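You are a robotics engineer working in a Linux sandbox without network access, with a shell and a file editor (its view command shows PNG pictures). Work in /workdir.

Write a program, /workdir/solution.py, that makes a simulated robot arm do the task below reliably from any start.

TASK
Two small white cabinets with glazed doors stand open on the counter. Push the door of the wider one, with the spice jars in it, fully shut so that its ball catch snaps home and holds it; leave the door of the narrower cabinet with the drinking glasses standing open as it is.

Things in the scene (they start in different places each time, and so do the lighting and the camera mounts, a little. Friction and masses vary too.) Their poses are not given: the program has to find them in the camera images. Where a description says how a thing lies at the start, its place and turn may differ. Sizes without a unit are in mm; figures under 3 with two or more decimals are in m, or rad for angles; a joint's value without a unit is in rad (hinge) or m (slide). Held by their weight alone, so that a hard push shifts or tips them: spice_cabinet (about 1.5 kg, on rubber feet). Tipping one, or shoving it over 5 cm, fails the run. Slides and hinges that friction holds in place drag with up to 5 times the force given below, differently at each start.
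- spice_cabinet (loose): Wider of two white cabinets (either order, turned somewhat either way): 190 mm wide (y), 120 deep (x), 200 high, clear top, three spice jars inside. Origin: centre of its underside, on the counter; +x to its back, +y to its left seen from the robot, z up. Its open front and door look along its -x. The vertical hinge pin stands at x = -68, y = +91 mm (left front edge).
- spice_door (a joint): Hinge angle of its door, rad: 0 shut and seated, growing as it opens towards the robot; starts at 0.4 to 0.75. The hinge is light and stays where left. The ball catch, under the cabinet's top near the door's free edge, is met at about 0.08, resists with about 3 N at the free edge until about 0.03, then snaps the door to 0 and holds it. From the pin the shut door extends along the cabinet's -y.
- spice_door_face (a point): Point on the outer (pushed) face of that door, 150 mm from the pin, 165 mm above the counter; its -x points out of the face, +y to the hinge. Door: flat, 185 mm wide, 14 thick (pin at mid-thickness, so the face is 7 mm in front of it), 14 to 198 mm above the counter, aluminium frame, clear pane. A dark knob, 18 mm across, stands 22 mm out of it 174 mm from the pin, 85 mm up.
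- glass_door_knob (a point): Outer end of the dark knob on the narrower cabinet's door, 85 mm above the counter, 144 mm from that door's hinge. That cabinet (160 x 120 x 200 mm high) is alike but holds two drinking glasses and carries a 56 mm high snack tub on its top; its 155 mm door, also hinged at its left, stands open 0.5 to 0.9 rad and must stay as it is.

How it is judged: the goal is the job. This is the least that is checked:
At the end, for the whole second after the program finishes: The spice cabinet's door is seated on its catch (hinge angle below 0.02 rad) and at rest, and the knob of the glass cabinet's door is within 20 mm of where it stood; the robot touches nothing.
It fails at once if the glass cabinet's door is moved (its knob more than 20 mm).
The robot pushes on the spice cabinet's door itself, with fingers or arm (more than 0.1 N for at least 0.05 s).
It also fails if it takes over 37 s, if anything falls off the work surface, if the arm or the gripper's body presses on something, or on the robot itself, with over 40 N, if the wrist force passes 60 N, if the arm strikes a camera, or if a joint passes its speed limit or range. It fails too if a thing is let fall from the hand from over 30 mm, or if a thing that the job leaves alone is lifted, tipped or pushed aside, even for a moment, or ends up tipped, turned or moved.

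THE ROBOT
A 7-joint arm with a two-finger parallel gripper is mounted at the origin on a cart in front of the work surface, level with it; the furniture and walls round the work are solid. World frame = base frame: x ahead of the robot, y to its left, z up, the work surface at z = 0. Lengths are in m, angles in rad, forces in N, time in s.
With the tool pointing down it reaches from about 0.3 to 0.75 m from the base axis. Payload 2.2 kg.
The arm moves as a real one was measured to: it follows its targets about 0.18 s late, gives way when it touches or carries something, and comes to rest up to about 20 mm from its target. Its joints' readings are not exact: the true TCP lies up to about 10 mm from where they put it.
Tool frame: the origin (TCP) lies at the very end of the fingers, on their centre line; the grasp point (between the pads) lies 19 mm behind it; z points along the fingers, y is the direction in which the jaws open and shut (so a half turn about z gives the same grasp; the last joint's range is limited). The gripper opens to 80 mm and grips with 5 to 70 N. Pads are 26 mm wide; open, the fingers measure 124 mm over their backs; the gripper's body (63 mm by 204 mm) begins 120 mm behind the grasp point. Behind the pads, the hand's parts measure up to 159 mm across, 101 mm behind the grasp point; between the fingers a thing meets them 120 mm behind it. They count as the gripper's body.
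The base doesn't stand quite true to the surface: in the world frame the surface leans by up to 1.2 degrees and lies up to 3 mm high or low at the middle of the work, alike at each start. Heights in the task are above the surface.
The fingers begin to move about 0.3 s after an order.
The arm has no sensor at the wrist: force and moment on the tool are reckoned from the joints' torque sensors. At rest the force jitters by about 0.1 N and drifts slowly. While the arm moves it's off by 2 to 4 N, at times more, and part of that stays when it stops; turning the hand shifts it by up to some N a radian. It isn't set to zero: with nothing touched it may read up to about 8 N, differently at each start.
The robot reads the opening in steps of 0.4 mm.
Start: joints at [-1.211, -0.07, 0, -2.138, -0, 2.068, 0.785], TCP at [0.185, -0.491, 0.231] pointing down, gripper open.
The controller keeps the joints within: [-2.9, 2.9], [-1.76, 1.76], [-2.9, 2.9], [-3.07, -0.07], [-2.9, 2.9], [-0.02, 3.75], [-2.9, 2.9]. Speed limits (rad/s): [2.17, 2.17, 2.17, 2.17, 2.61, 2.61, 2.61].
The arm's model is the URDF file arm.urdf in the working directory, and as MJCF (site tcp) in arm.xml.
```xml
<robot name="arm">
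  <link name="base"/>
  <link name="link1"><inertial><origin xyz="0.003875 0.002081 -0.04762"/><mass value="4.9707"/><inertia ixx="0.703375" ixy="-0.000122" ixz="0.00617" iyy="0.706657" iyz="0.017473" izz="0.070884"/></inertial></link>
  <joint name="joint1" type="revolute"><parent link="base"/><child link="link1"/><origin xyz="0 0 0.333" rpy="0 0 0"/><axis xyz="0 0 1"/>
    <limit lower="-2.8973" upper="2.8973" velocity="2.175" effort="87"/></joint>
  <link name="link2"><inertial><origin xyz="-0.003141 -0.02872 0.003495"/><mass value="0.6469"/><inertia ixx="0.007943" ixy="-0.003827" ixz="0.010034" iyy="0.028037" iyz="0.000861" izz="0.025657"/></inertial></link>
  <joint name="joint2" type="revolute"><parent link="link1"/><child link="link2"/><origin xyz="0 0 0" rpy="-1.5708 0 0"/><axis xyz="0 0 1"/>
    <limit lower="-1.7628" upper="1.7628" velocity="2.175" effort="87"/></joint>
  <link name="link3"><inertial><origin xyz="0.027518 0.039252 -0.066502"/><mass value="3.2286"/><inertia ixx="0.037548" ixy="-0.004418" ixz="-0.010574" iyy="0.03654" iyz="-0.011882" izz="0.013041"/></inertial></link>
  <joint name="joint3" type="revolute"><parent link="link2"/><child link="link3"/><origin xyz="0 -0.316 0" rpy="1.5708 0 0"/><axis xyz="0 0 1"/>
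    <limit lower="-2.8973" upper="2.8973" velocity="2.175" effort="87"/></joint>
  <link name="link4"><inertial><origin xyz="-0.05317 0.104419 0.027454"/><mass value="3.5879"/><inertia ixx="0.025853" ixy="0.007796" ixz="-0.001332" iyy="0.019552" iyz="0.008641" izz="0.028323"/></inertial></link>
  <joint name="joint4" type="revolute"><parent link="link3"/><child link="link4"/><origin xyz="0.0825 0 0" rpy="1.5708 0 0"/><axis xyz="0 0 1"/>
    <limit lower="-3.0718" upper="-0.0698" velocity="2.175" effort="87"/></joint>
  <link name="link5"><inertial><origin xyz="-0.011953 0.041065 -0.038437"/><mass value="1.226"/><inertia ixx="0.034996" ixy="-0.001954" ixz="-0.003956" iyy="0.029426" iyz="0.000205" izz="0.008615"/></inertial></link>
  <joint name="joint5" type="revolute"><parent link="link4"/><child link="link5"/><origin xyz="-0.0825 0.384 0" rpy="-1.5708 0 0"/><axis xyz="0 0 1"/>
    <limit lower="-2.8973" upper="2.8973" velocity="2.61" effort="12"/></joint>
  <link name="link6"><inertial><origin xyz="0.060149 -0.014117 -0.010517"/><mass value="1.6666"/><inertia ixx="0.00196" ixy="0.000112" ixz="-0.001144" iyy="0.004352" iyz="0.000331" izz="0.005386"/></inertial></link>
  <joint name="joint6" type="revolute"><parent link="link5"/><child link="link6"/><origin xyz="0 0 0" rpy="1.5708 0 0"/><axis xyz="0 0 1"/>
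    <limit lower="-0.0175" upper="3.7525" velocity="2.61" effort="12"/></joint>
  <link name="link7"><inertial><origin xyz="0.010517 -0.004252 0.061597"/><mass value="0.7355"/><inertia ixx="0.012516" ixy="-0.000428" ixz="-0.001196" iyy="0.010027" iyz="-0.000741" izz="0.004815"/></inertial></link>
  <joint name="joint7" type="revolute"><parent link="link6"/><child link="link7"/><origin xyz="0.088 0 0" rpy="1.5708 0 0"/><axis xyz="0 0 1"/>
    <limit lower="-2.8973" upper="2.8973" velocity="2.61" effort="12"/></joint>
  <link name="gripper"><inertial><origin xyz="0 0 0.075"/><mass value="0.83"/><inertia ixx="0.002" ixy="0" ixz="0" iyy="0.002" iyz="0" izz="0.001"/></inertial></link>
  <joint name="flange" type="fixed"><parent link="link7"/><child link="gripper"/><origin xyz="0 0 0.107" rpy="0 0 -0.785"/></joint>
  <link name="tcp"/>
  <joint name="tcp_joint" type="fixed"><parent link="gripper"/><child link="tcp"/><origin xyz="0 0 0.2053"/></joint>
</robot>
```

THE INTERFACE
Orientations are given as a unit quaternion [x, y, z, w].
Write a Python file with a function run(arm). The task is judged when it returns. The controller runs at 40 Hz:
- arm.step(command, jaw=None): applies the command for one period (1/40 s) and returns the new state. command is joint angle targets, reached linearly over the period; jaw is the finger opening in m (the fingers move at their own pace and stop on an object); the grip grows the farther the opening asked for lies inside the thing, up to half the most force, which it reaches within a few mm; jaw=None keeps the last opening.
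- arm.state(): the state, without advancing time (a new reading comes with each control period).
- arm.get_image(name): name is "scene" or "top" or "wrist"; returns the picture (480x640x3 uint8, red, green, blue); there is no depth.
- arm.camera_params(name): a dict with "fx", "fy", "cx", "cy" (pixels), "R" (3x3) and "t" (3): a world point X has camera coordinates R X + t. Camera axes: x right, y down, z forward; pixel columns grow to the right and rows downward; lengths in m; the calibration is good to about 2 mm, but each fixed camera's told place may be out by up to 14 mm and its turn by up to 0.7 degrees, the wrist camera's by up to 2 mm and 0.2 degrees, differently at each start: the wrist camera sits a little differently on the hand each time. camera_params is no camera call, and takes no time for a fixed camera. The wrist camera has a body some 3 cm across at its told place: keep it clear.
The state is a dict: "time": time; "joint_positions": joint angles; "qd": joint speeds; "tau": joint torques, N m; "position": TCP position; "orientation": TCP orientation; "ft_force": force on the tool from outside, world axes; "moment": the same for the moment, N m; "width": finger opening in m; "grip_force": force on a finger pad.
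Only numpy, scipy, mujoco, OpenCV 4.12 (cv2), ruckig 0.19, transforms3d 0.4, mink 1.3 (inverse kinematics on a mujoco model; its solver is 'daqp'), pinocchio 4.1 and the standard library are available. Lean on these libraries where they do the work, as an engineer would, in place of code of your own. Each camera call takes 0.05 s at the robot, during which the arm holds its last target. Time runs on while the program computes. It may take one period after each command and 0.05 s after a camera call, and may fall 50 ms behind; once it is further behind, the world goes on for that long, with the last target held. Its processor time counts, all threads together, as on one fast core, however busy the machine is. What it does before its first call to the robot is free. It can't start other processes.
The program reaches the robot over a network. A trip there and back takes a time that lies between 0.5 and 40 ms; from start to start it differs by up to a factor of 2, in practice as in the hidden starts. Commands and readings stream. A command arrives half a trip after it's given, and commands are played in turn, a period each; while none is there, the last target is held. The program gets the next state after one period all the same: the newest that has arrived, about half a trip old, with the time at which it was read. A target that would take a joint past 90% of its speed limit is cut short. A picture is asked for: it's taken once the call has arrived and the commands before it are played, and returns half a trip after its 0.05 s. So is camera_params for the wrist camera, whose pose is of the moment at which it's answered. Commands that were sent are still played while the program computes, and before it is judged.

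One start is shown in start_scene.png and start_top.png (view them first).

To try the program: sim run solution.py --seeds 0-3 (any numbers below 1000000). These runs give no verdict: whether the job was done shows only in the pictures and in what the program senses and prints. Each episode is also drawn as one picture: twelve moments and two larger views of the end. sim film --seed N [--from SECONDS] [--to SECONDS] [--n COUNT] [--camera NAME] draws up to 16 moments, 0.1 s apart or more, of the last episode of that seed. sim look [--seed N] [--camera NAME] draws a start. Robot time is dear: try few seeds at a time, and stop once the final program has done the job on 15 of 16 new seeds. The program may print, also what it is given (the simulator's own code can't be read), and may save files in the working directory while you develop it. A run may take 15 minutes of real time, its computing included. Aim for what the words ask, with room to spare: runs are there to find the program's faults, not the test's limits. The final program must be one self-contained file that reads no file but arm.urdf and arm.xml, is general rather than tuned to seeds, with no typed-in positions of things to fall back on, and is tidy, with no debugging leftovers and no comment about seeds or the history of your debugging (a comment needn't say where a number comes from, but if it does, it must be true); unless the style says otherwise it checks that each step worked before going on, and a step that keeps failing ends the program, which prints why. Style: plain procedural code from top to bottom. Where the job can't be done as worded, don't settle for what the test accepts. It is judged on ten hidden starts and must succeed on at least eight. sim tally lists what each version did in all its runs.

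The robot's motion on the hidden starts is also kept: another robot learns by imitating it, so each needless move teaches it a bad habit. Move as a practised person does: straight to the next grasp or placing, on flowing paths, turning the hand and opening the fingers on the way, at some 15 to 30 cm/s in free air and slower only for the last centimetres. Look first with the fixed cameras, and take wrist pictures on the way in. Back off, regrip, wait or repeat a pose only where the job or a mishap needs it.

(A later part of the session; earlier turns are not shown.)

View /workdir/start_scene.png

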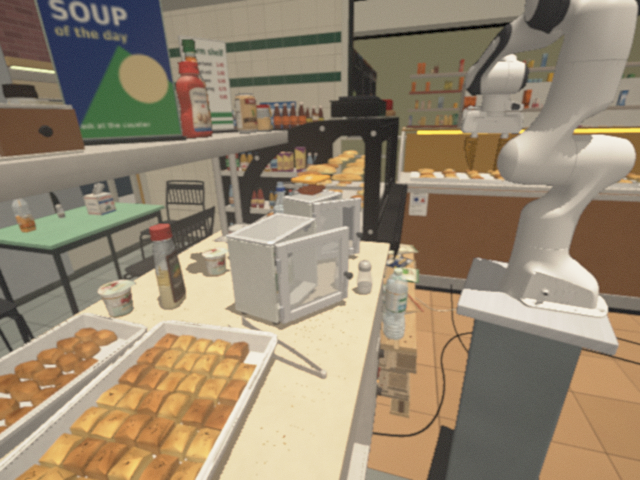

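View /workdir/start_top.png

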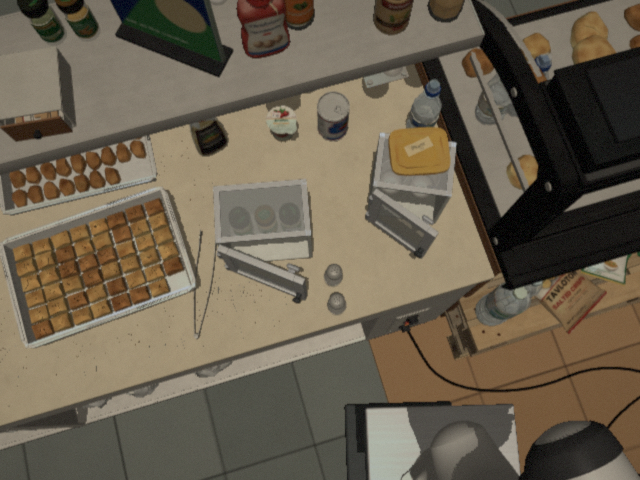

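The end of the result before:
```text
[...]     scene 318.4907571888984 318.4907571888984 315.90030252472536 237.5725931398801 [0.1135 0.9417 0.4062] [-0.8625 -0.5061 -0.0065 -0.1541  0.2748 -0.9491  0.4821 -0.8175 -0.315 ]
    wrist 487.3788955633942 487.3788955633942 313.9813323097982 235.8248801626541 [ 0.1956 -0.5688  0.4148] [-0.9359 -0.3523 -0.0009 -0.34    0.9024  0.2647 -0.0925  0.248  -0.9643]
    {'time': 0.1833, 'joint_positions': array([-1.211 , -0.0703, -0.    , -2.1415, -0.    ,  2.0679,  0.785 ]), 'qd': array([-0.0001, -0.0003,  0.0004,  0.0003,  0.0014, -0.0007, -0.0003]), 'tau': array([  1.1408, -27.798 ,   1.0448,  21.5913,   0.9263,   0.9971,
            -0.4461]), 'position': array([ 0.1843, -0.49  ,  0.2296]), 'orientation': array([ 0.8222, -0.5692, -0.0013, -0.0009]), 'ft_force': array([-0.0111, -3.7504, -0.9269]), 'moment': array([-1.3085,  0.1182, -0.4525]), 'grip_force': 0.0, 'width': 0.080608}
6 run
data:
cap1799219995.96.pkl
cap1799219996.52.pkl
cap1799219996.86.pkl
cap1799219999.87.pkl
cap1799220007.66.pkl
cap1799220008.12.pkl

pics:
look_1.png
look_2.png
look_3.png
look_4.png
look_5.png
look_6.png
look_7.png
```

```bash
cd /workdir; python -c "
import cv2,numpy as np,pickle,glob
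D=[pickle.load(open(f,'rb')) for f in sorted(glob.glob('data/cap*.pkl'))]
im=[d['scene'][0][120:400,130:470,::-1] for d in D]
im=[cv2.resize(i,None,fx=2,fy=2,interpolation=cv2.INTER_CUBIC) for i in im]
cv2.imwrite('m.png',np.vstack([np.hstack(im[:3]),np.hstack(im[3:])]))
im=[d['top'][0][90:330,170:510,::-1] for d in D]
im=[cv2.resize(cv2.convertScaleAbs(i,alpha=1.4),None,fx=3,fy=3,interpolation=cv2.INTER_CUBIC) for i in im]
cv2.imwrite('m2.png',np.vstack([np.hstack(im[:2]),np.hstack(im[2:4]),np.hstack(im[4:])]))
"
```

View /workdir/m.png

View /workdir/m2.png

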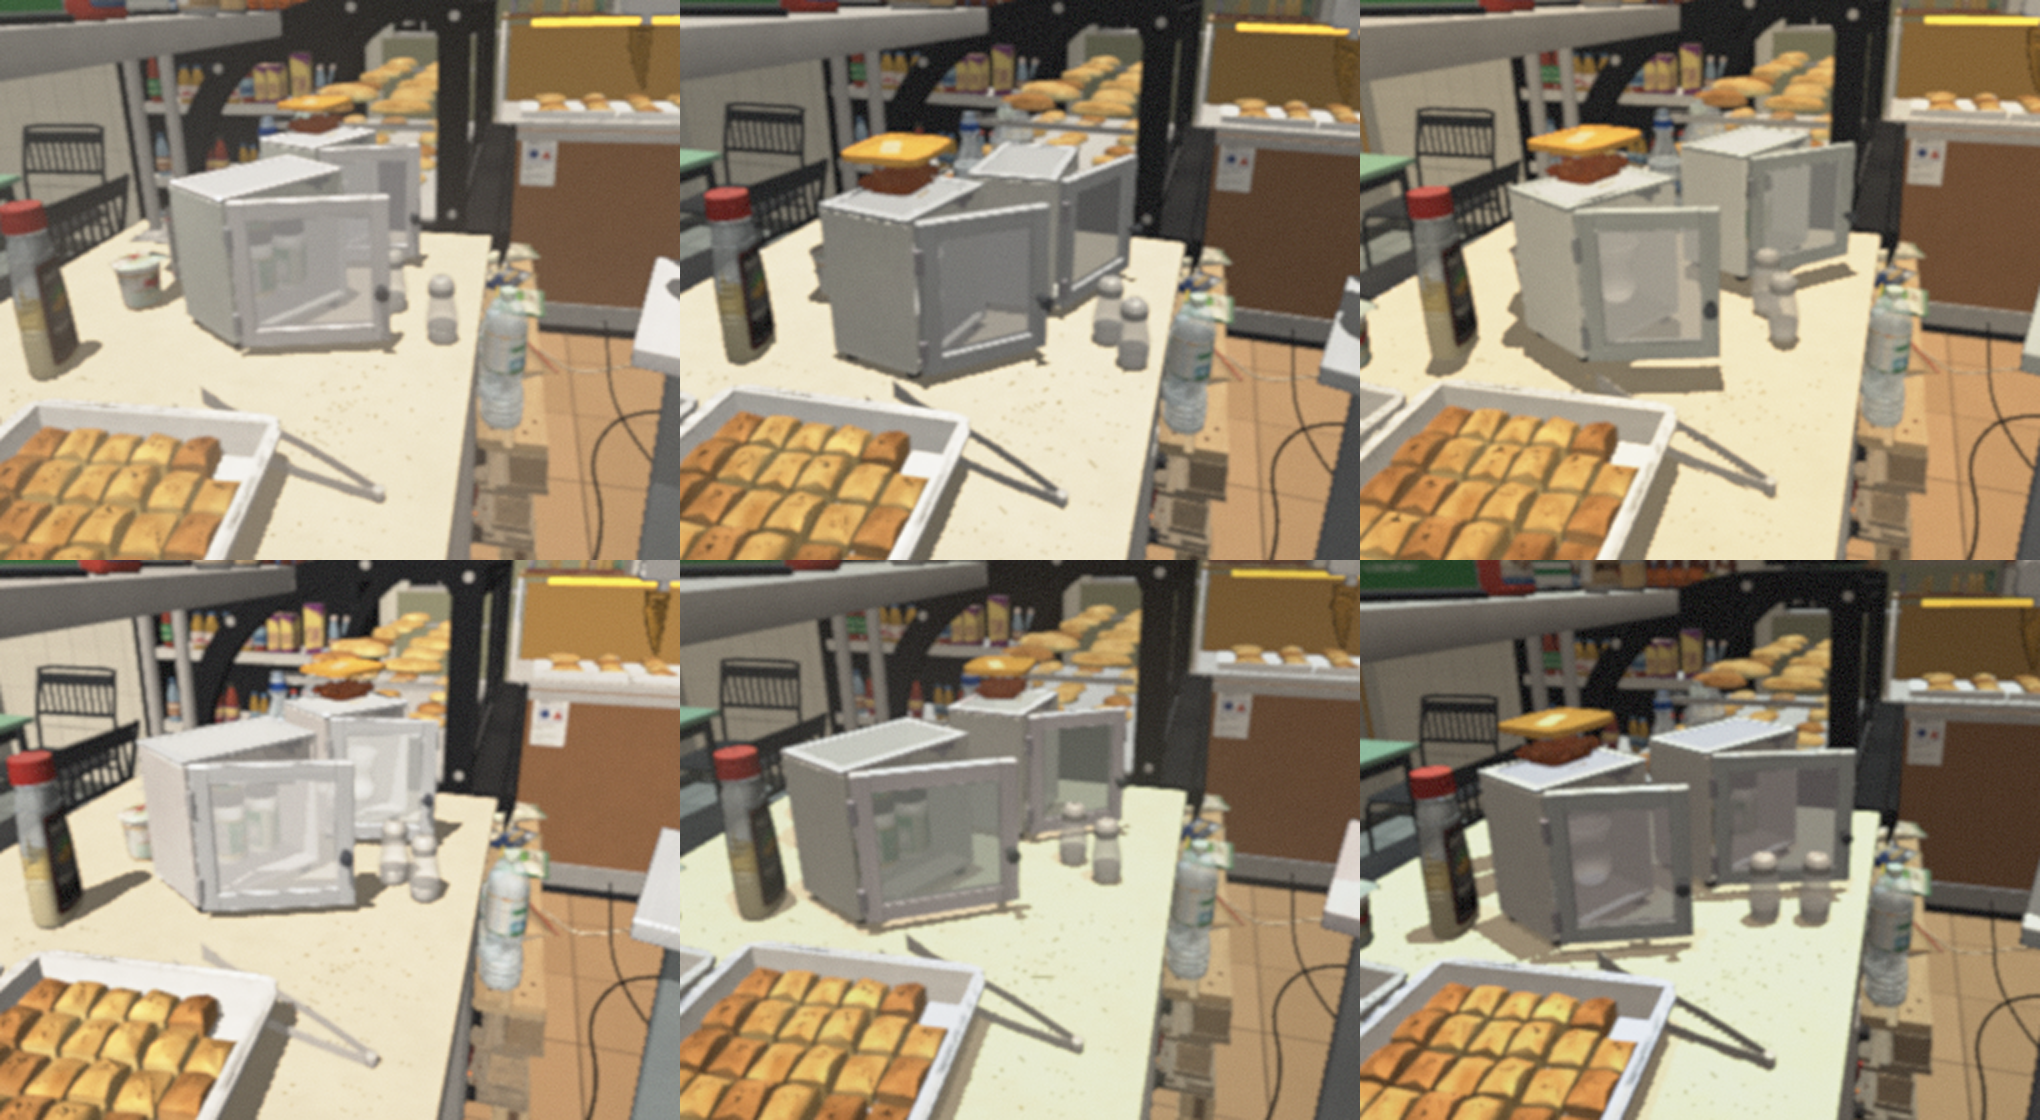

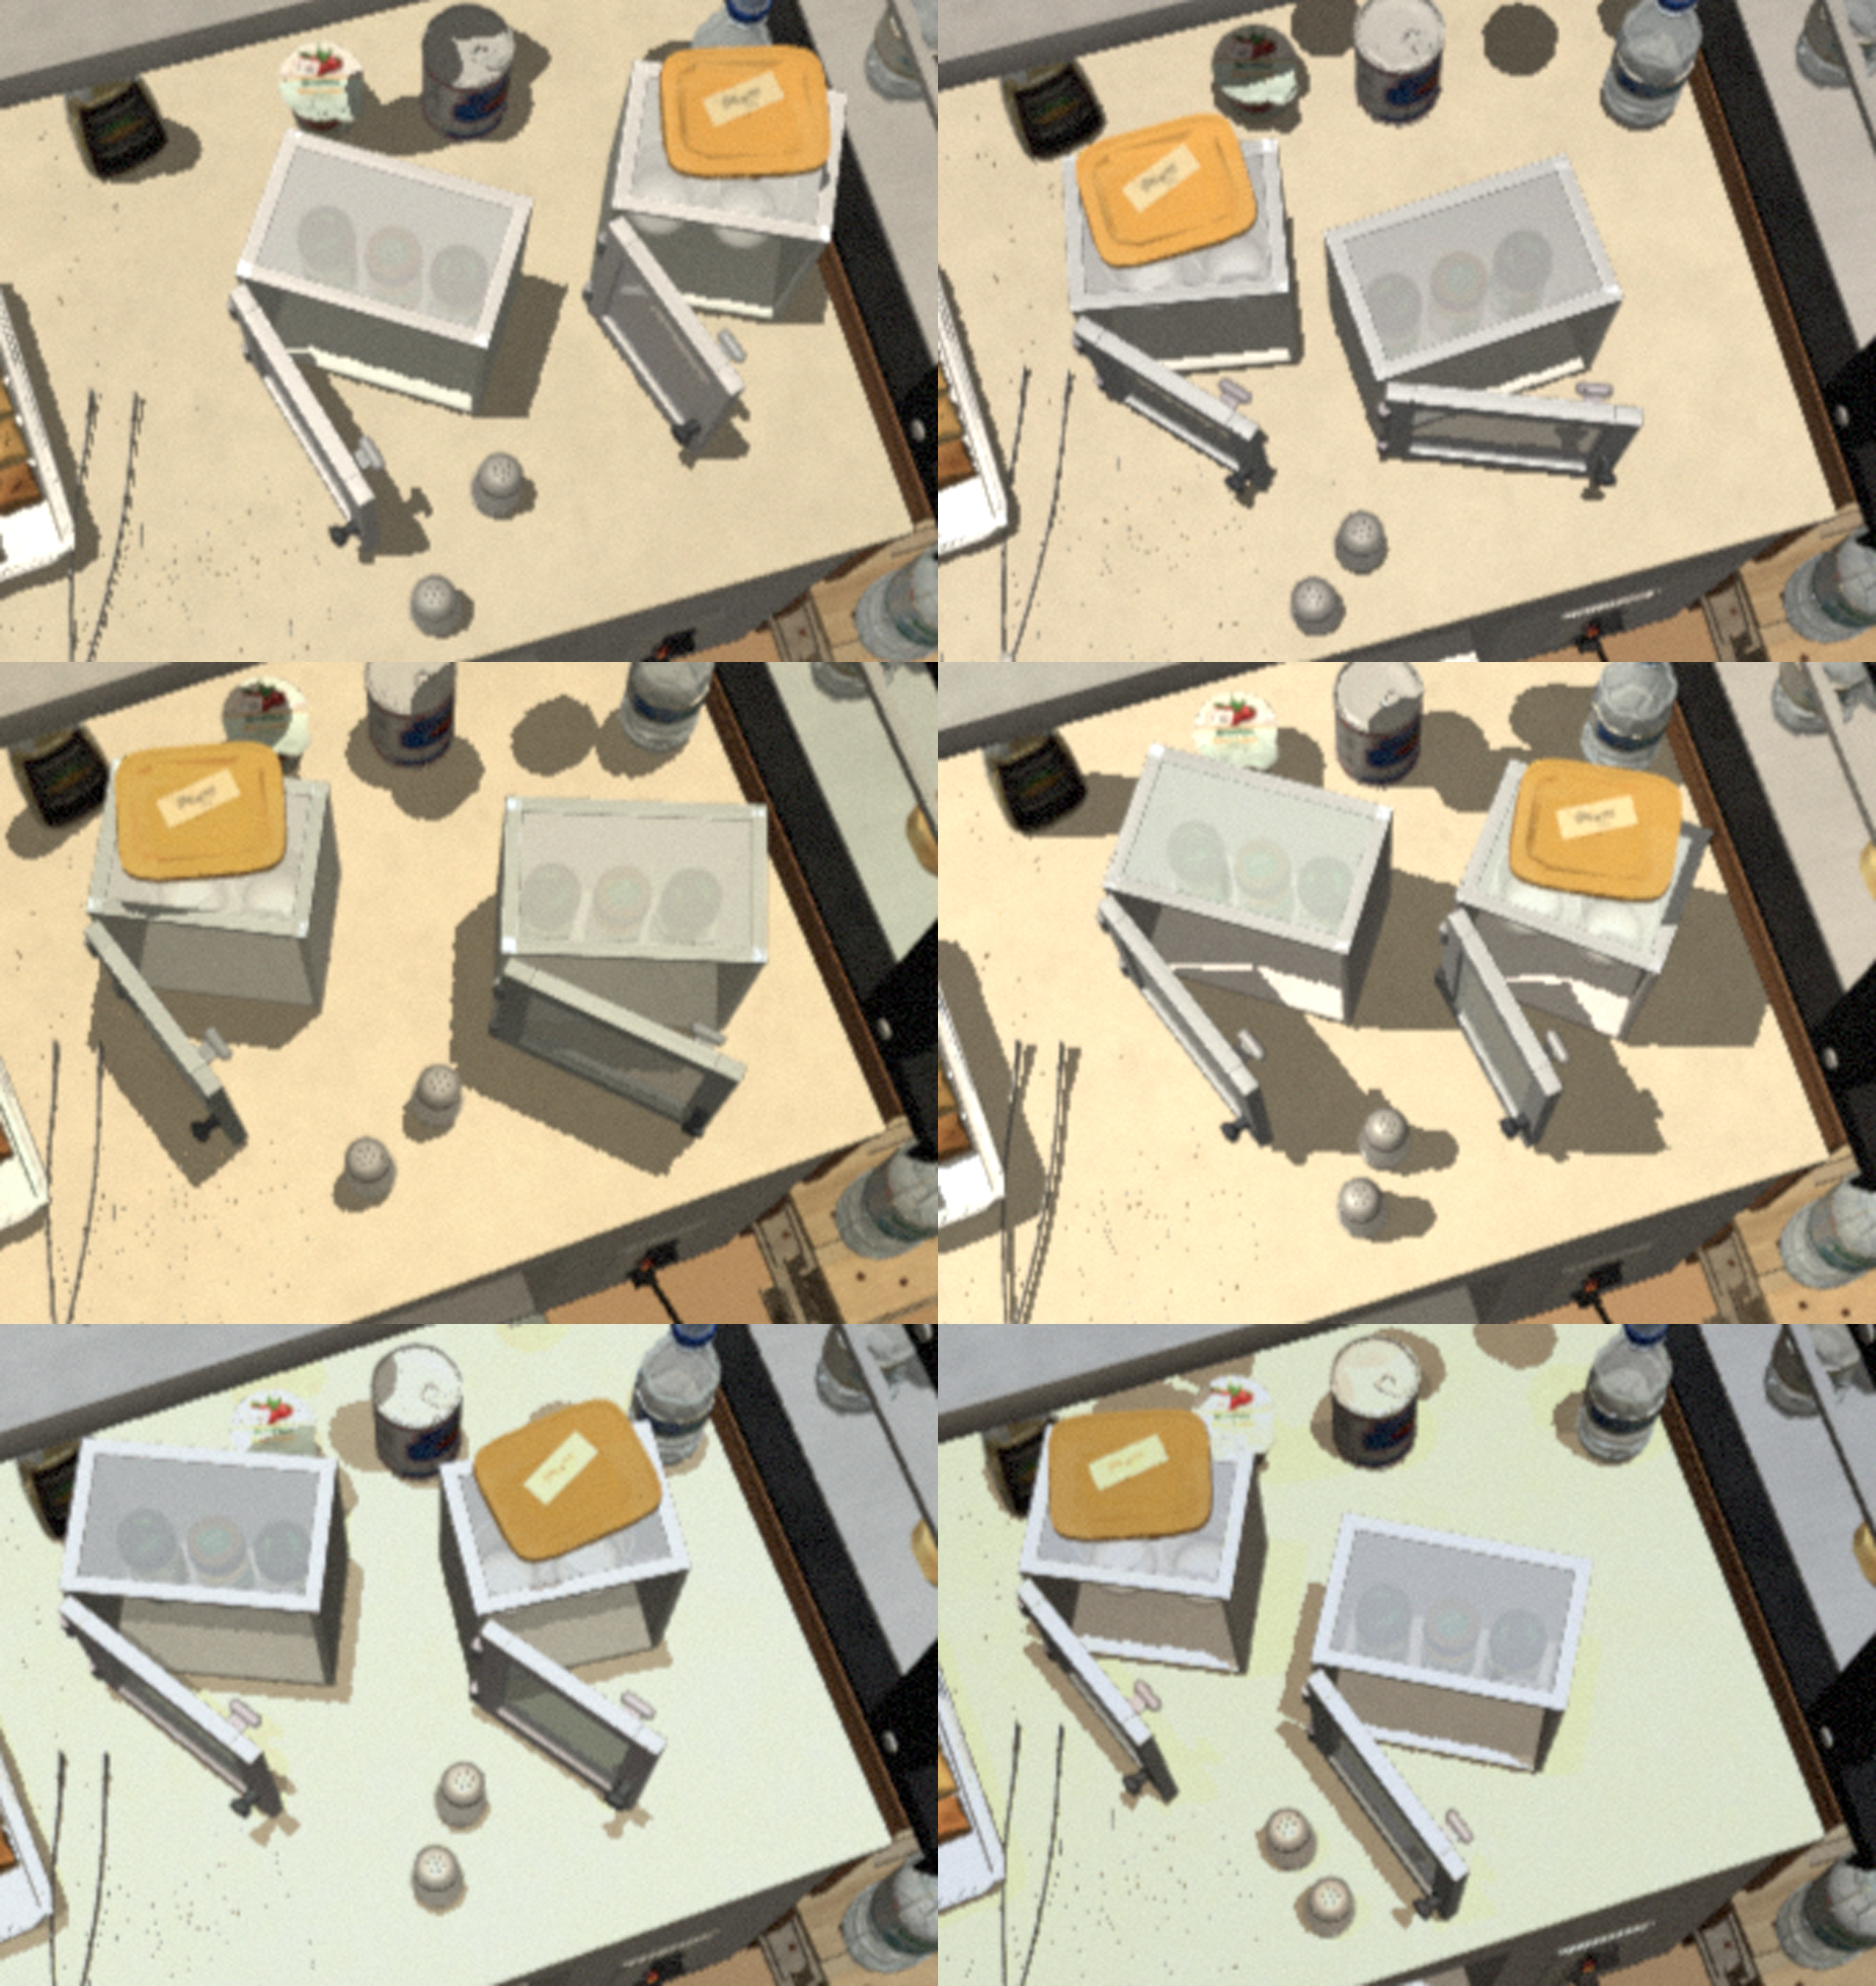

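```bash
cd /workdir; cat > t1.py <<'E'
import cv2,numpy as np,pickle,glob
D=[pickle.load(open(f,'rb')) for f in sorted(glob.glob('data/cap*.pkl'))]
def rect(im,c,z,x1,y1,h,w,res):
    K=np.array([[c['fx'],0,c['cx']],[0,c['fy'],c['cy']],[0,0,1]]);R=np.array(c['R']);t=np.array(c['t'])
    H=K@np.column_stack([-res*R[:,1],-res*R[:,0],R@[x1,y1,z]+t])
    return cv2.warpPerspective(im,H,(w,h),flags=cv2.INTER_CUBIC|cv2.WARP_INVERSE_MAP)
out=[]
for d in D:
    r=rect(*d['top'],0.2,0.8,0.55,500,800,0.001)[:,:,::-1].copy()
    r=cv2.convertScaleAbs(r,alpha=1.3)
    for k in range(0,800,100):
        cv2.line(r,(k+50,0),(k+50,500),(0,0,255),1);cv2.line(r,(0,k),(800,k),(0,0,255),1)
        cv2.putText(r,f'{0.5-k/1000:.1f}',(k+52,12),0,.4,(0,255,255));cv2.putText(r,f'{0.8-k/1000:.1f}',(2,k-2),0,.4,(0,255,255))
    out.append(r)
cv2.imwrite('m.png',np.vstack([np.hstack(out[:2]),np.hstack(out[2:4]),np.hstack(out[4:])]))
E
python t1.py; for s in $(seq 100 139); do sim look --seed $s --camera top; done | tail -2
```

View /workdir/m.png

```text
picture: /workdir/pics/look_46.png
picture: /workdir/pics/look_47.png
```

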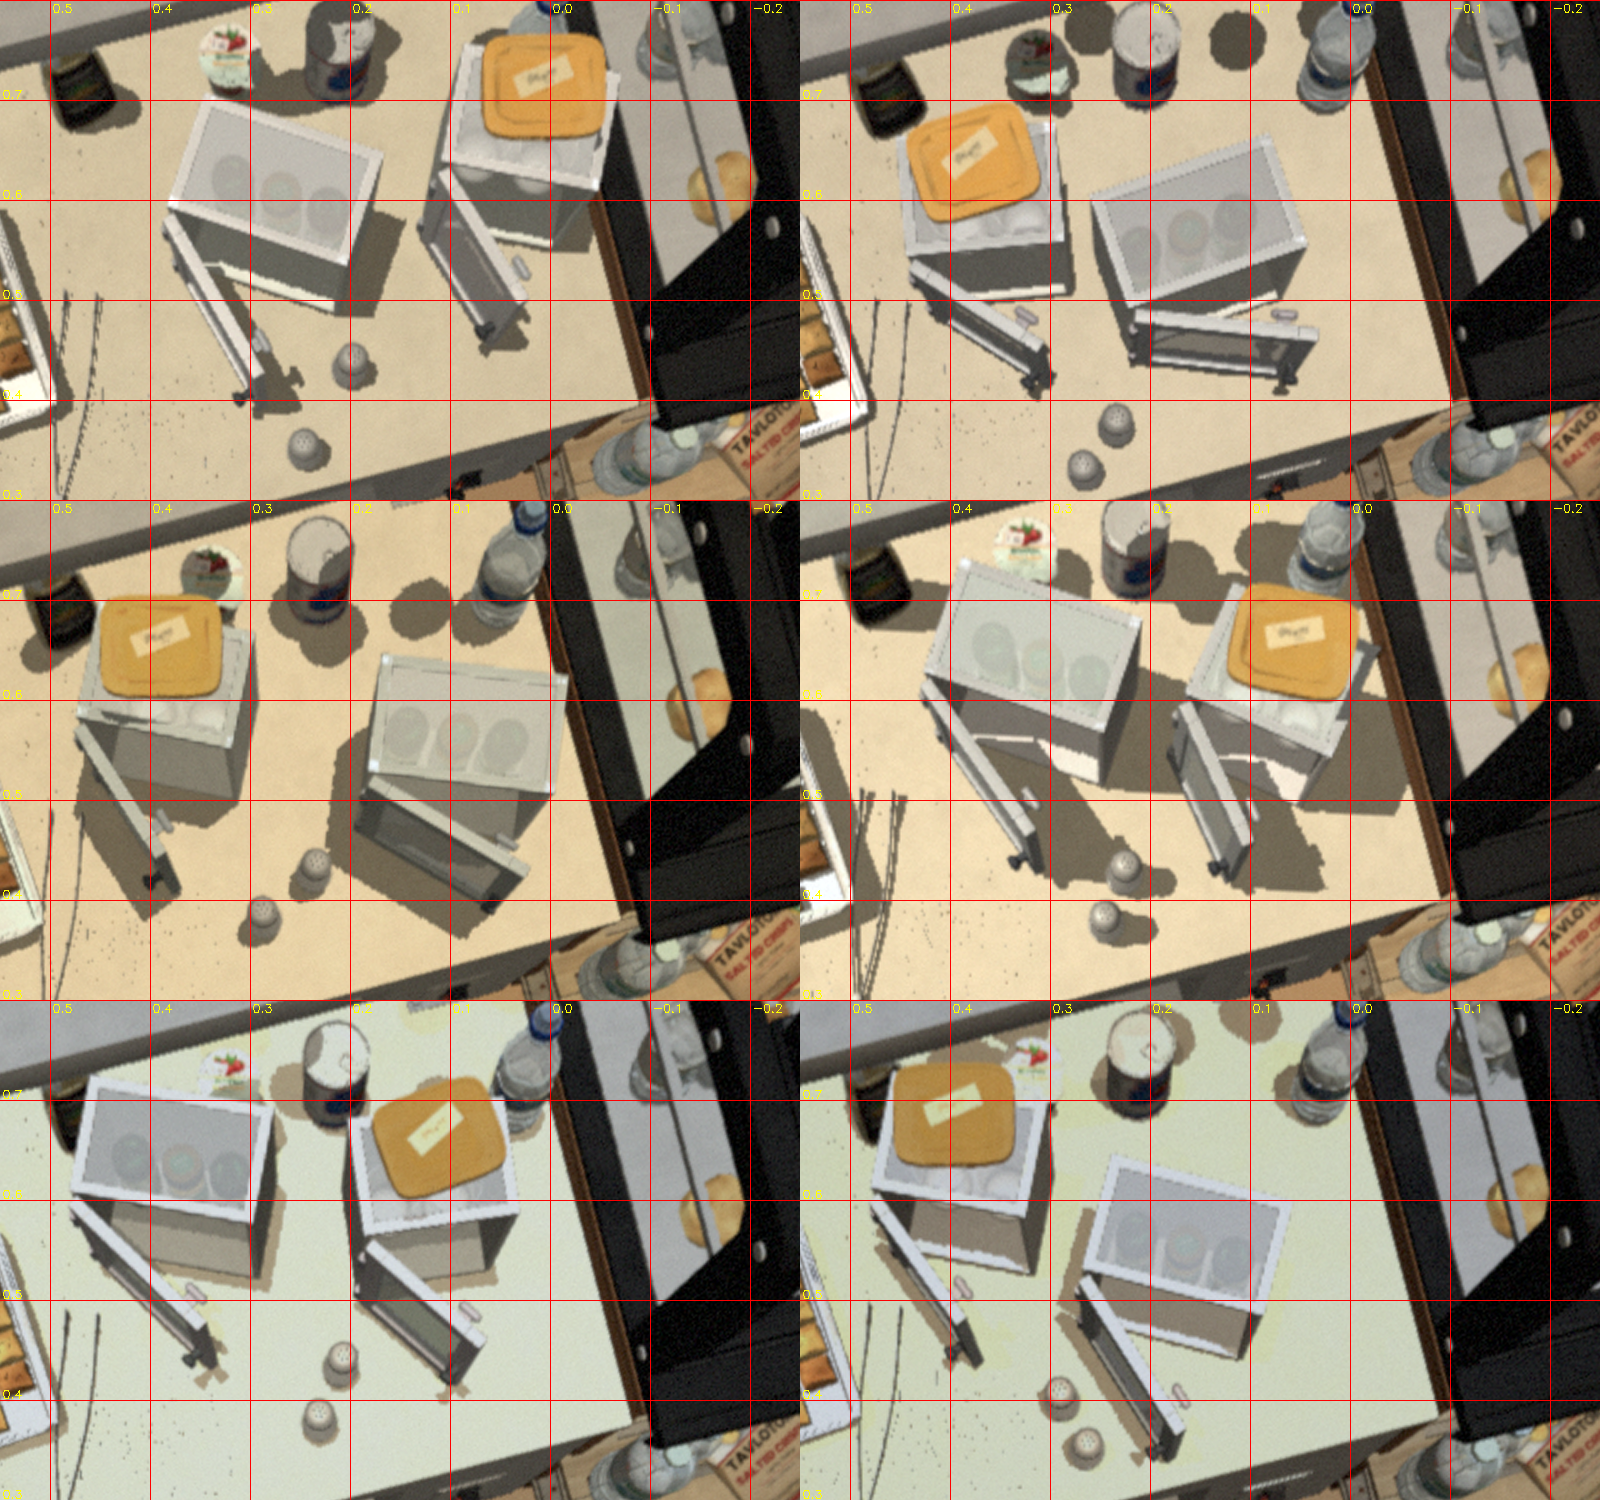

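```bash
cd /workdir; cat > vis.py <<'E'
import cv2
import numpy as np
from scipy.optimize import least_squares
from scipy.ndimage import map_coordinates

CAB_DEPTH, CAB_WIDTH, CAB_HEIGHT = 0.120, 0.190, 0.200
PIN = np.array([-0.068, 0.091])
DOOR_WIDTH, DOOR_HALF, DOOR_TOP = 0.185, 0.007, 0.198


def rot2(a):
    return np.array([[np.cos(a), -np.sin(a)], [np.sin(a), np.cos(a)]])


def door_point(pose, angle, along, out):
    """World xy of the point `along` from the pin and `out` in front of the door's mid-plane."""
    local = PIN + rot2(-angle) @ [-out, -along]
    return pose[:2] + rot2(pose[3]) @ local


def intrinsics(cam):
    return np.array([[cam["fx"], 0, cam["cx"]], [0, cam["fy"], cam["cy"]], [0, 0, 1]])


def project(cam, points):
    p = (points @ np.asarray(cam["R"]).T + cam["t"]) @ intrinsics(cam).T
    return p[..., :2] / p[..., 2:]


def to_lab(image):
    lab = cv2.cvtColor(image, cv2.COLOR_RGB2Lab).astype(np.float32)
    return (lab - np.float32([0, 128, 128])) * np.float32([1, 2, 2])


def plan_view(lab, cam, centre, z, yaw, half, cell):
    """The picture laid out on the level plane z; rows run along the turned x, columns along y."""
    n = int(half / cell)
    axes = np.vstack([rot2(yaw), [0, 0]]) * cell
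    corner = np.append(centre, z) - n * axes.sum(axis=1)
    R = np.asarray(cam["R"])
    H = intrinsics(cam) @ np.column_stack([R @ axes[:, 1], R @ axes[:, 0], R @ corner + cam["t"]])
    view = cv2.warpPerspective(lab, H, (2 * n + 1, 2 * n + 1), flags=cv2.INTER_LINEAR | cv2.WARP_INVERSE_MAP,
                               borderMode=cv2.BORDER_REPLICATE)
    return view, corner, axes


def shifted(a, rows, cols):
    return np.roll(a, (-int(round(rows)), -int(round(cols))), axis=(0, 1))


def search_top(lab, cam, centre, half, yaws, cell):
    found = []
    dx, dy = CAB_DEPTH / 2 / cell, CAB_WIDTH / 2 / cell
    ones = np.ones((1, 3), np.float32)
    for yaw in yaws:
        view, corner, axes = plan_view(lab, cam, centre, CAB_HEIGHT, yaw, half, cell)
        gx = np.sqrt(cv2.transform(cv2.Sobel(view, cv2.CV_32F, 0, 1) ** 2, ones))
        gy = np.sqrt(cv2.transform(cv2.Sobel(view, cv2.CV_32F, 1, 0) ** 2, ones))
        norm = np.hypot(gx, gy) + 40
        long_side = cv2.blur(np.maximum(gx - 2 * gy, 0) / norm, (int(2 * dy) | 1, 1))
        short_side = cv2.blur(np.maximum(gy - 2 * gx, 0) / norm, (1, int(2 * dx) | 1))
        score = (shifted(long_side, dx, 0) * shifted(long_side, -dx, 0)
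                 * shifted(short_side, 0, dy) * shifted(short_side, 0, -dy)) ** 0.25
        tint = cv2.blur(np.hypot(view[..., 1], view[..., 2]), (int(1.6 * dy) | 1, int(1.6 * dx) | 1))
        score = score / (1 + (tint / 40) ** 4)
        score = score[int(dx):-int(dx), int(dy):-int(dy)]
        i, j = np.unravel_index(score.argmax(), score.shape)
        found.append((score[i, j], np.append(corner + axes @ [i + int(dx), j + int(dy)], yaw)))
    return found
E
cat > t2.py <<'E'
from vis import *
import pickle,glob,time
cv2.setNumThreads(1)
D=[pickle.load(open(f,'rb')) for f in sorted(glob.glob('data/cap*.pkl'))]
S=[d['top'] for d in D]+[(cv2.imread(f'pics/look_{i}.png')[:,:,::-1].copy(),D[0]['top'][1]) for i in range(8,48)]
out=[]
for k,(im,c) in enumerate(S):
    t=time.time()
    f=search_top(to_lab(im),c,np.array([0.58,0.2]),0.42,np.arange(-.6,.61,.04),0.003)
    f.sort(key=lambda a:-a[0]); s,p=f[0]
    other=[a[0] for a in f if np.linalg.norm(a[1][:2]-p[:2])>.03]
    print(k,round(s,2),np.round(other[:1],2),p.round(3),round(time.time()-t,2))
    v=cv2.convertScaleAbs(im[:,:,::-1],alpha=1.3)
    P=np.array([[1,1],[1,-1],[-1,-1],[-1,1]])*[.06,.095]@rot2(p[3]).T+p[:2]
    cv2.polylines(v,[(project(c,np.column_stack([P,[.2]*4]))*16).astype(np.int32)],True,(0,0,255),1,cv2.LINE_AA,4)
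    out.append(v[90:330,180:500])
out+=[out[0]*0]*2
cv2.imwrite('m.png',np.vstack([np.hstack(out[i:i+6]) for i in range(0,48,6)]))
E
python t2.py
```

View /workdir/m.png

```text
0 0.61 [0.27] [ 0.621  0.275  0.2   -0.32 ] 0.67
1 0.6 [0.18] [0.581 0.15  0.2   0.32 ] 0.4
2 0.54 [0.23] [ 0.578  0.082  0.2   -0.12 ] 0.42
3 0.57 [0.22] [ 0.657  0.317  0.2   -0.32 ] 0.43
4 0.5 [0.29] [ 0.652  0.38   0.2   -0.16 ] 0.42
5 0.49 [0.31] [ 0.566  0.163  0.2   -0.28 ] 0.37
6 0.5 [0.25] [ 0.596  0.371  0.2   -0.2  ] 0.36
7 0.43 [0.31] [0.607 0.173 0.2   0.   ] 0.34
8 0.54 [0.25] [ 0.563  0.285  0.2   -0.16 ] 0.41
9 0.47 [0.28] [ 0.633  0.111  0.2   -0.08 ] 0.4
10 0.55 [0.24] [ 0.666  0.341  0.2   -0.12 ] 0.45
11 0.55 [0.33] [0.673 0.398 0.2   0.   ] 0.35
12 0.5 [0.19] [0.647 0.12  0.2   0.12 ] 0.36
13 0.34 [0.27] [0.569 0.338 0.2   0.12 ] 0.31
14 0.61 [0.26] [ 0.649  0.27   0.2   -0.44 ] 0.36
15 0.58 [0.21] [0.655 0.148 0.2   0.2  ] 0.37
16 0.47 [0.22] [ 0.629  0.159  0.2   -0.04 ] 0.4
17 0.53 [0.22] [ 0.575  0.248  0.2   -0.28 ] 0.37
18 0.5 [0.27] [ 0.635  0.387  0.2   -0.24 ] 0.33
19 0.53 [0.3] [0.66  0.296 0.2   0.04 ] 0.34
20 0.49 [0.32] [0.565 0.14  0.2   0.44 ] 0.36
21 0.51 [0.17] [0.607 0.126 0.2   0.24 ] 0.43
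22 0.57 [0.3] [0.515 0.4   0.2   0.56 ] 0.35
23 0.49 [0.22] [ 0.666  0.265  0.2   -0.16 ] 0.38
24 0.57 [0.31] [ 0.675  0.1    0.2   -0.04 ] 0.41
25 0.51 [0.21] [0.586 0.386 0.2   0.28 ] 0.36
26 0.38 [0.31] [0.689 0.37  0.2   0.12 ] 0.36
27 0.26 [0.26] [0.668 0.333 0.2   0.16 ] 0.38
28 0.52 [0.25] [ 0.64   0.364  0.2   -0.16 ] 0.38
29 0.6 [0.16] [0.653 0.189 0.2   0.32 ] 0.38
30 0.59 [0.26] [ 0.577  0.052  0.2   -0.16 ] 0.38
31 0.55 [0.24] [ 0.636  0.239  0.2   -0.56 ] 0.37
32 0.56 [0.23] [0.631 0.446 0.2   0.28 ] 0.39
33 0.45 [0.29] [0.639 0.341 0.2   0.36 ] 0.35
34 0.49 [0.28] [0.693 0.138 0.2   0.12 ] 0.46
35 0.69 [0.19] [0.631 0.055 0.2   0.24 ] 0.39
36 0.72 [0.23] [0.682 0.107 0.2   0.28 ] 0.4
37 0.4 [0.27] [ 0.625  0.27   0.2   -0.2  ] 0.44
38 0.6 [0.26] [0.7   0.125 0.2   0.   ] 0.46
39 0.36 [0.32] [0.609 0.306 0.2   0.12 ] 0.46
40 0.56 [0.28] [0.579 0.089 0.2   0.32 ] 0.42
41 0.47 [0.22] [0.605 0.364 0.2   0.56 ] 0.38
42 0.38 [0.23] [0.582 0.341 0.2   0.2  ] 0.4
43 0.58 [0.3] [0.571 0.283 0.2   0.36 ] 0.35
44 0.46 [0.29] [ 0.663  0.332  0.2   -0.04 ] 0.42
45 0.44 [0.26] [ 0.584  0.328  0.2   -0.2  ] 0.39
```

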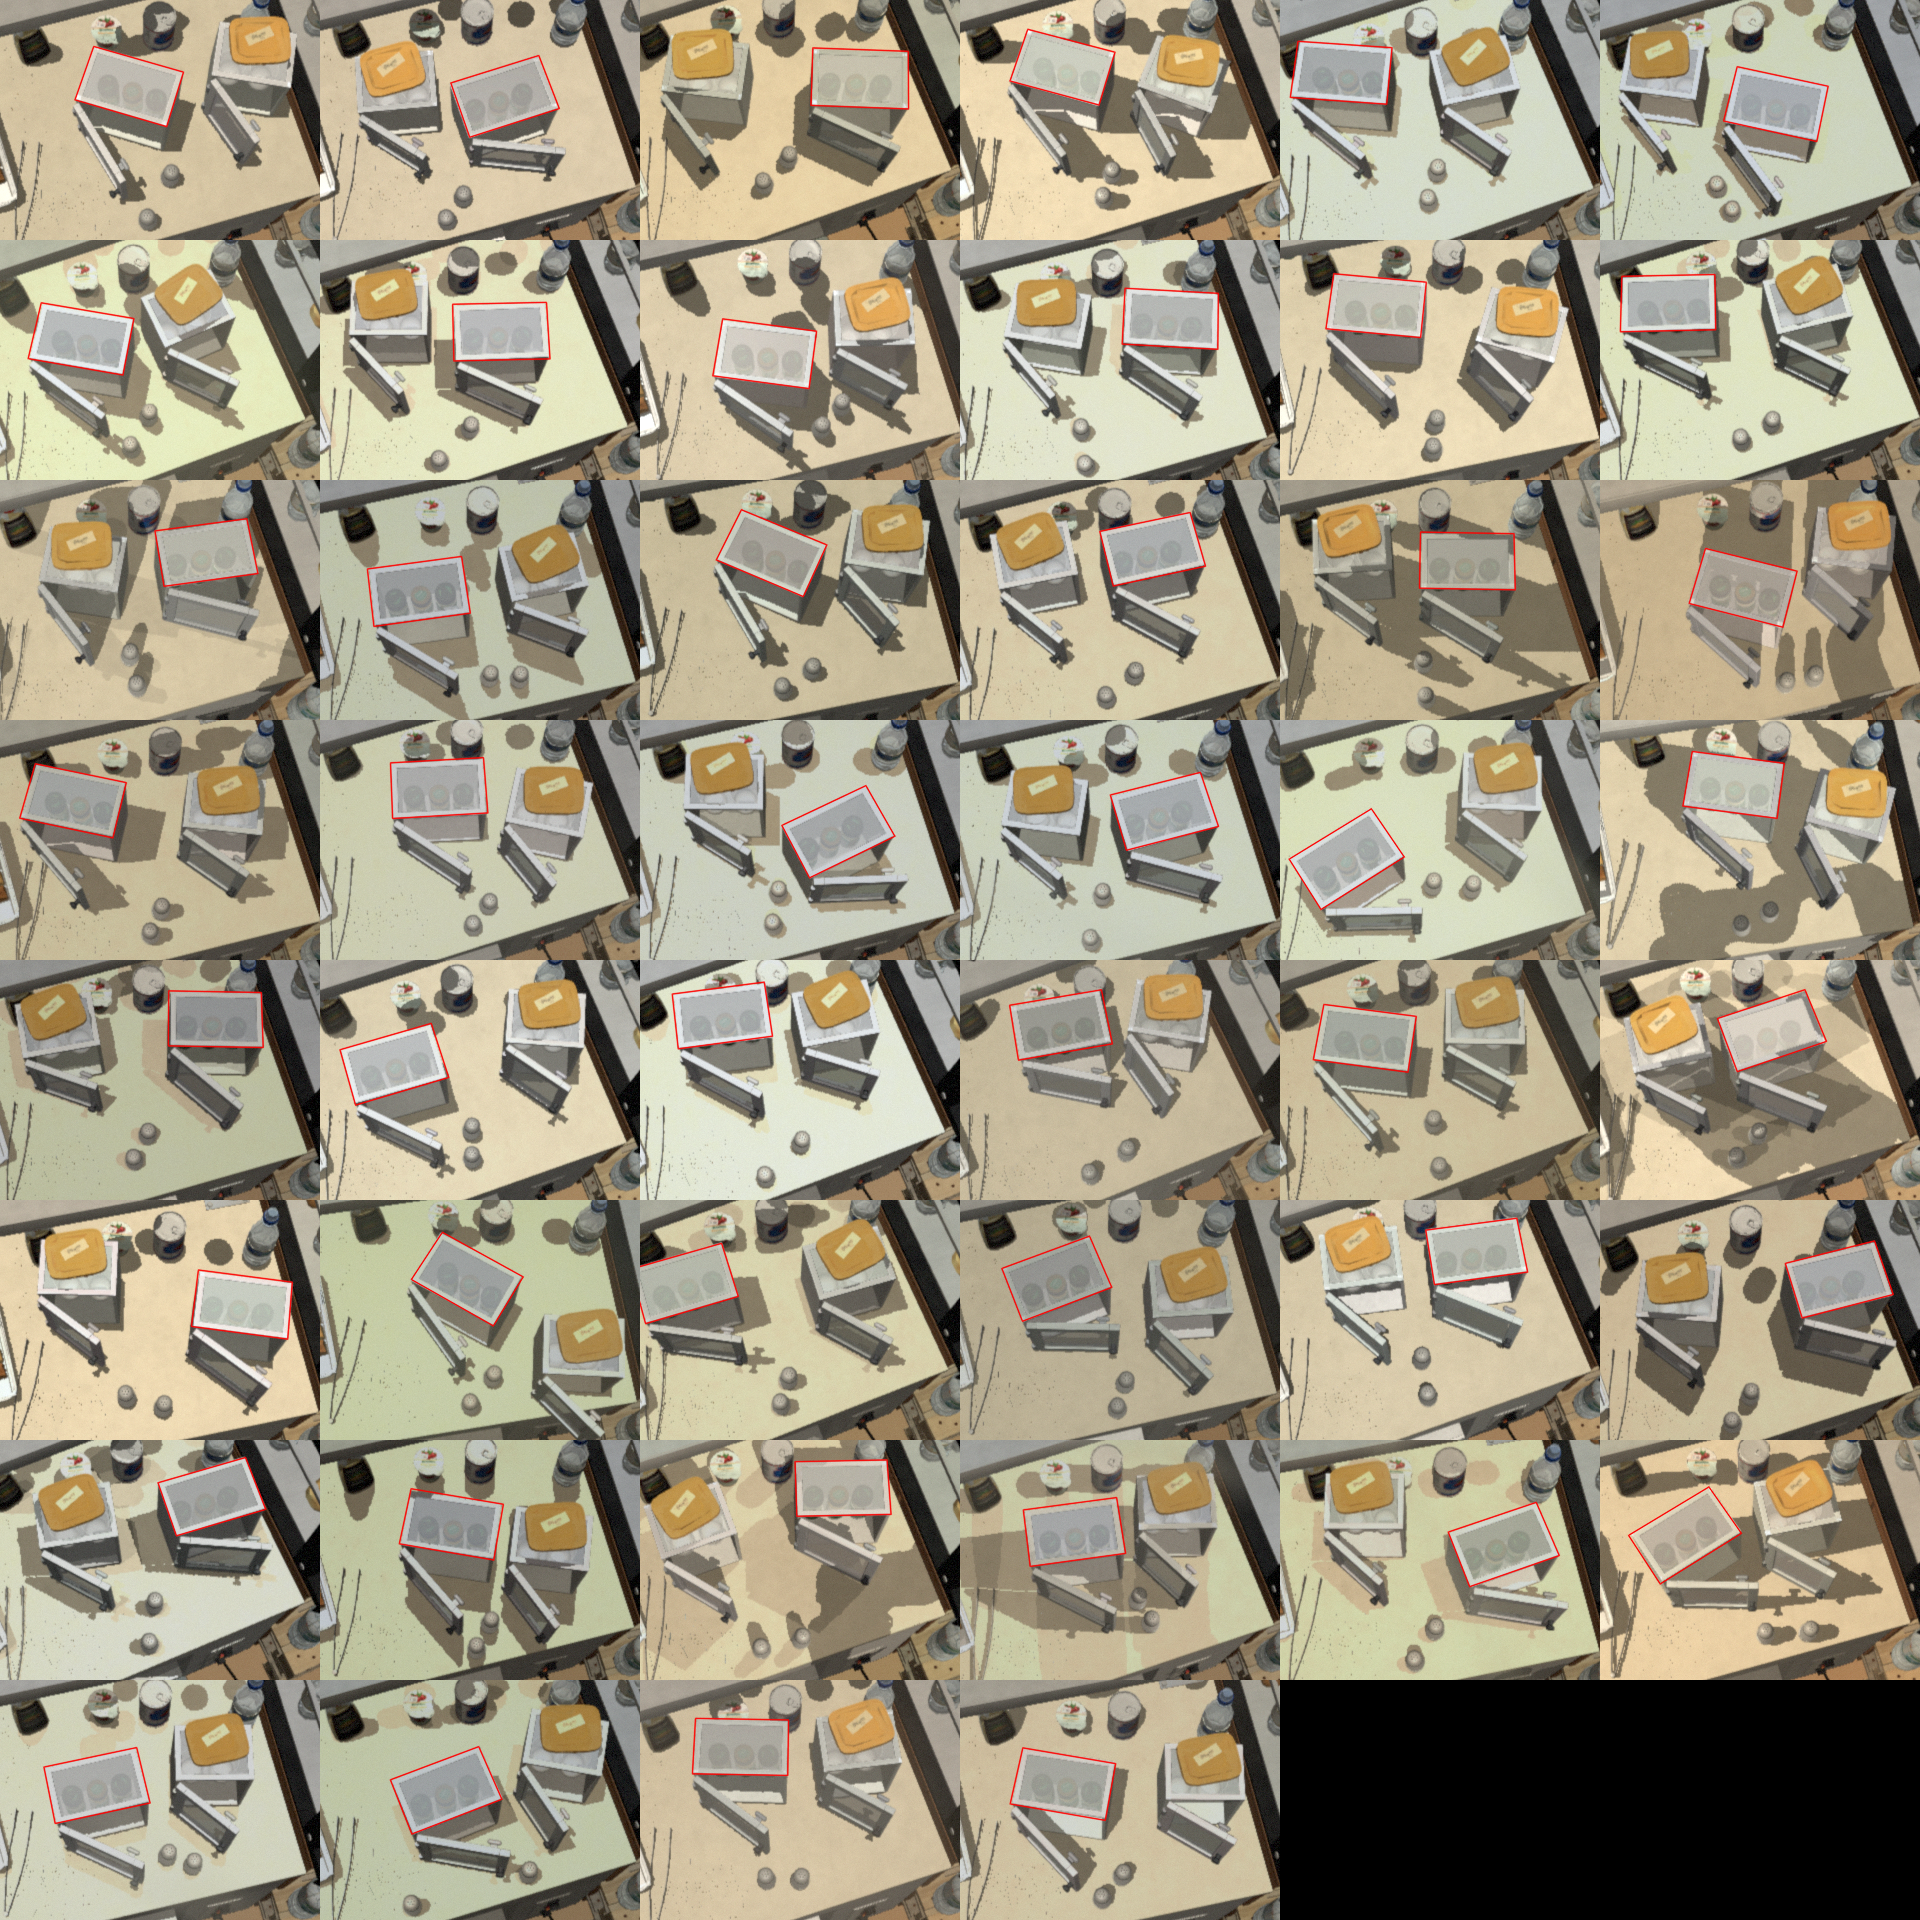

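```bash
cd /workdir; cat > t3.py <<'E'
from vis import *
import pickle,glob
D=[pickle.load(open(f,'rb')) for f in sorted(glob.glob('data/cap*.pkl'))]
d=D[3]; out=[]
for n in('top','scene'):
    im,c=d[n]; v=cv2.resize(cv2.convertScaleAbs(im[:,:,::-1],alpha=1.8 if n=='top' else 1.2,beta=20),None,fx=2,fy=2,interpolation=cv2.INTER_CUBIC)
    def L(a,b,col):
        p=(project(c,np.array([a,b]))*2).astype(int); cv2.line(v,tuple(p[0].tolist()),tuple(p[1].tolist()),col,1)
    a=np.array([.425,-.16]);b=np.array([.87,-.035])
    for z in(0,.2,.41): L([*a,z],[*b,z],(0,0,255))
    L([*a,0],[*a,.41],(0,255,0)); L([*a,.41],[.52,-.5,.41],(0,255,0))
    L([.655,.55,.37],[.80,.05,.37],(255,0,0))
    out.append(v[:700,400:])
cv2.imwrite('m.png',np.hstack(out))
E
python t3.py
```

View /workdir/m.png

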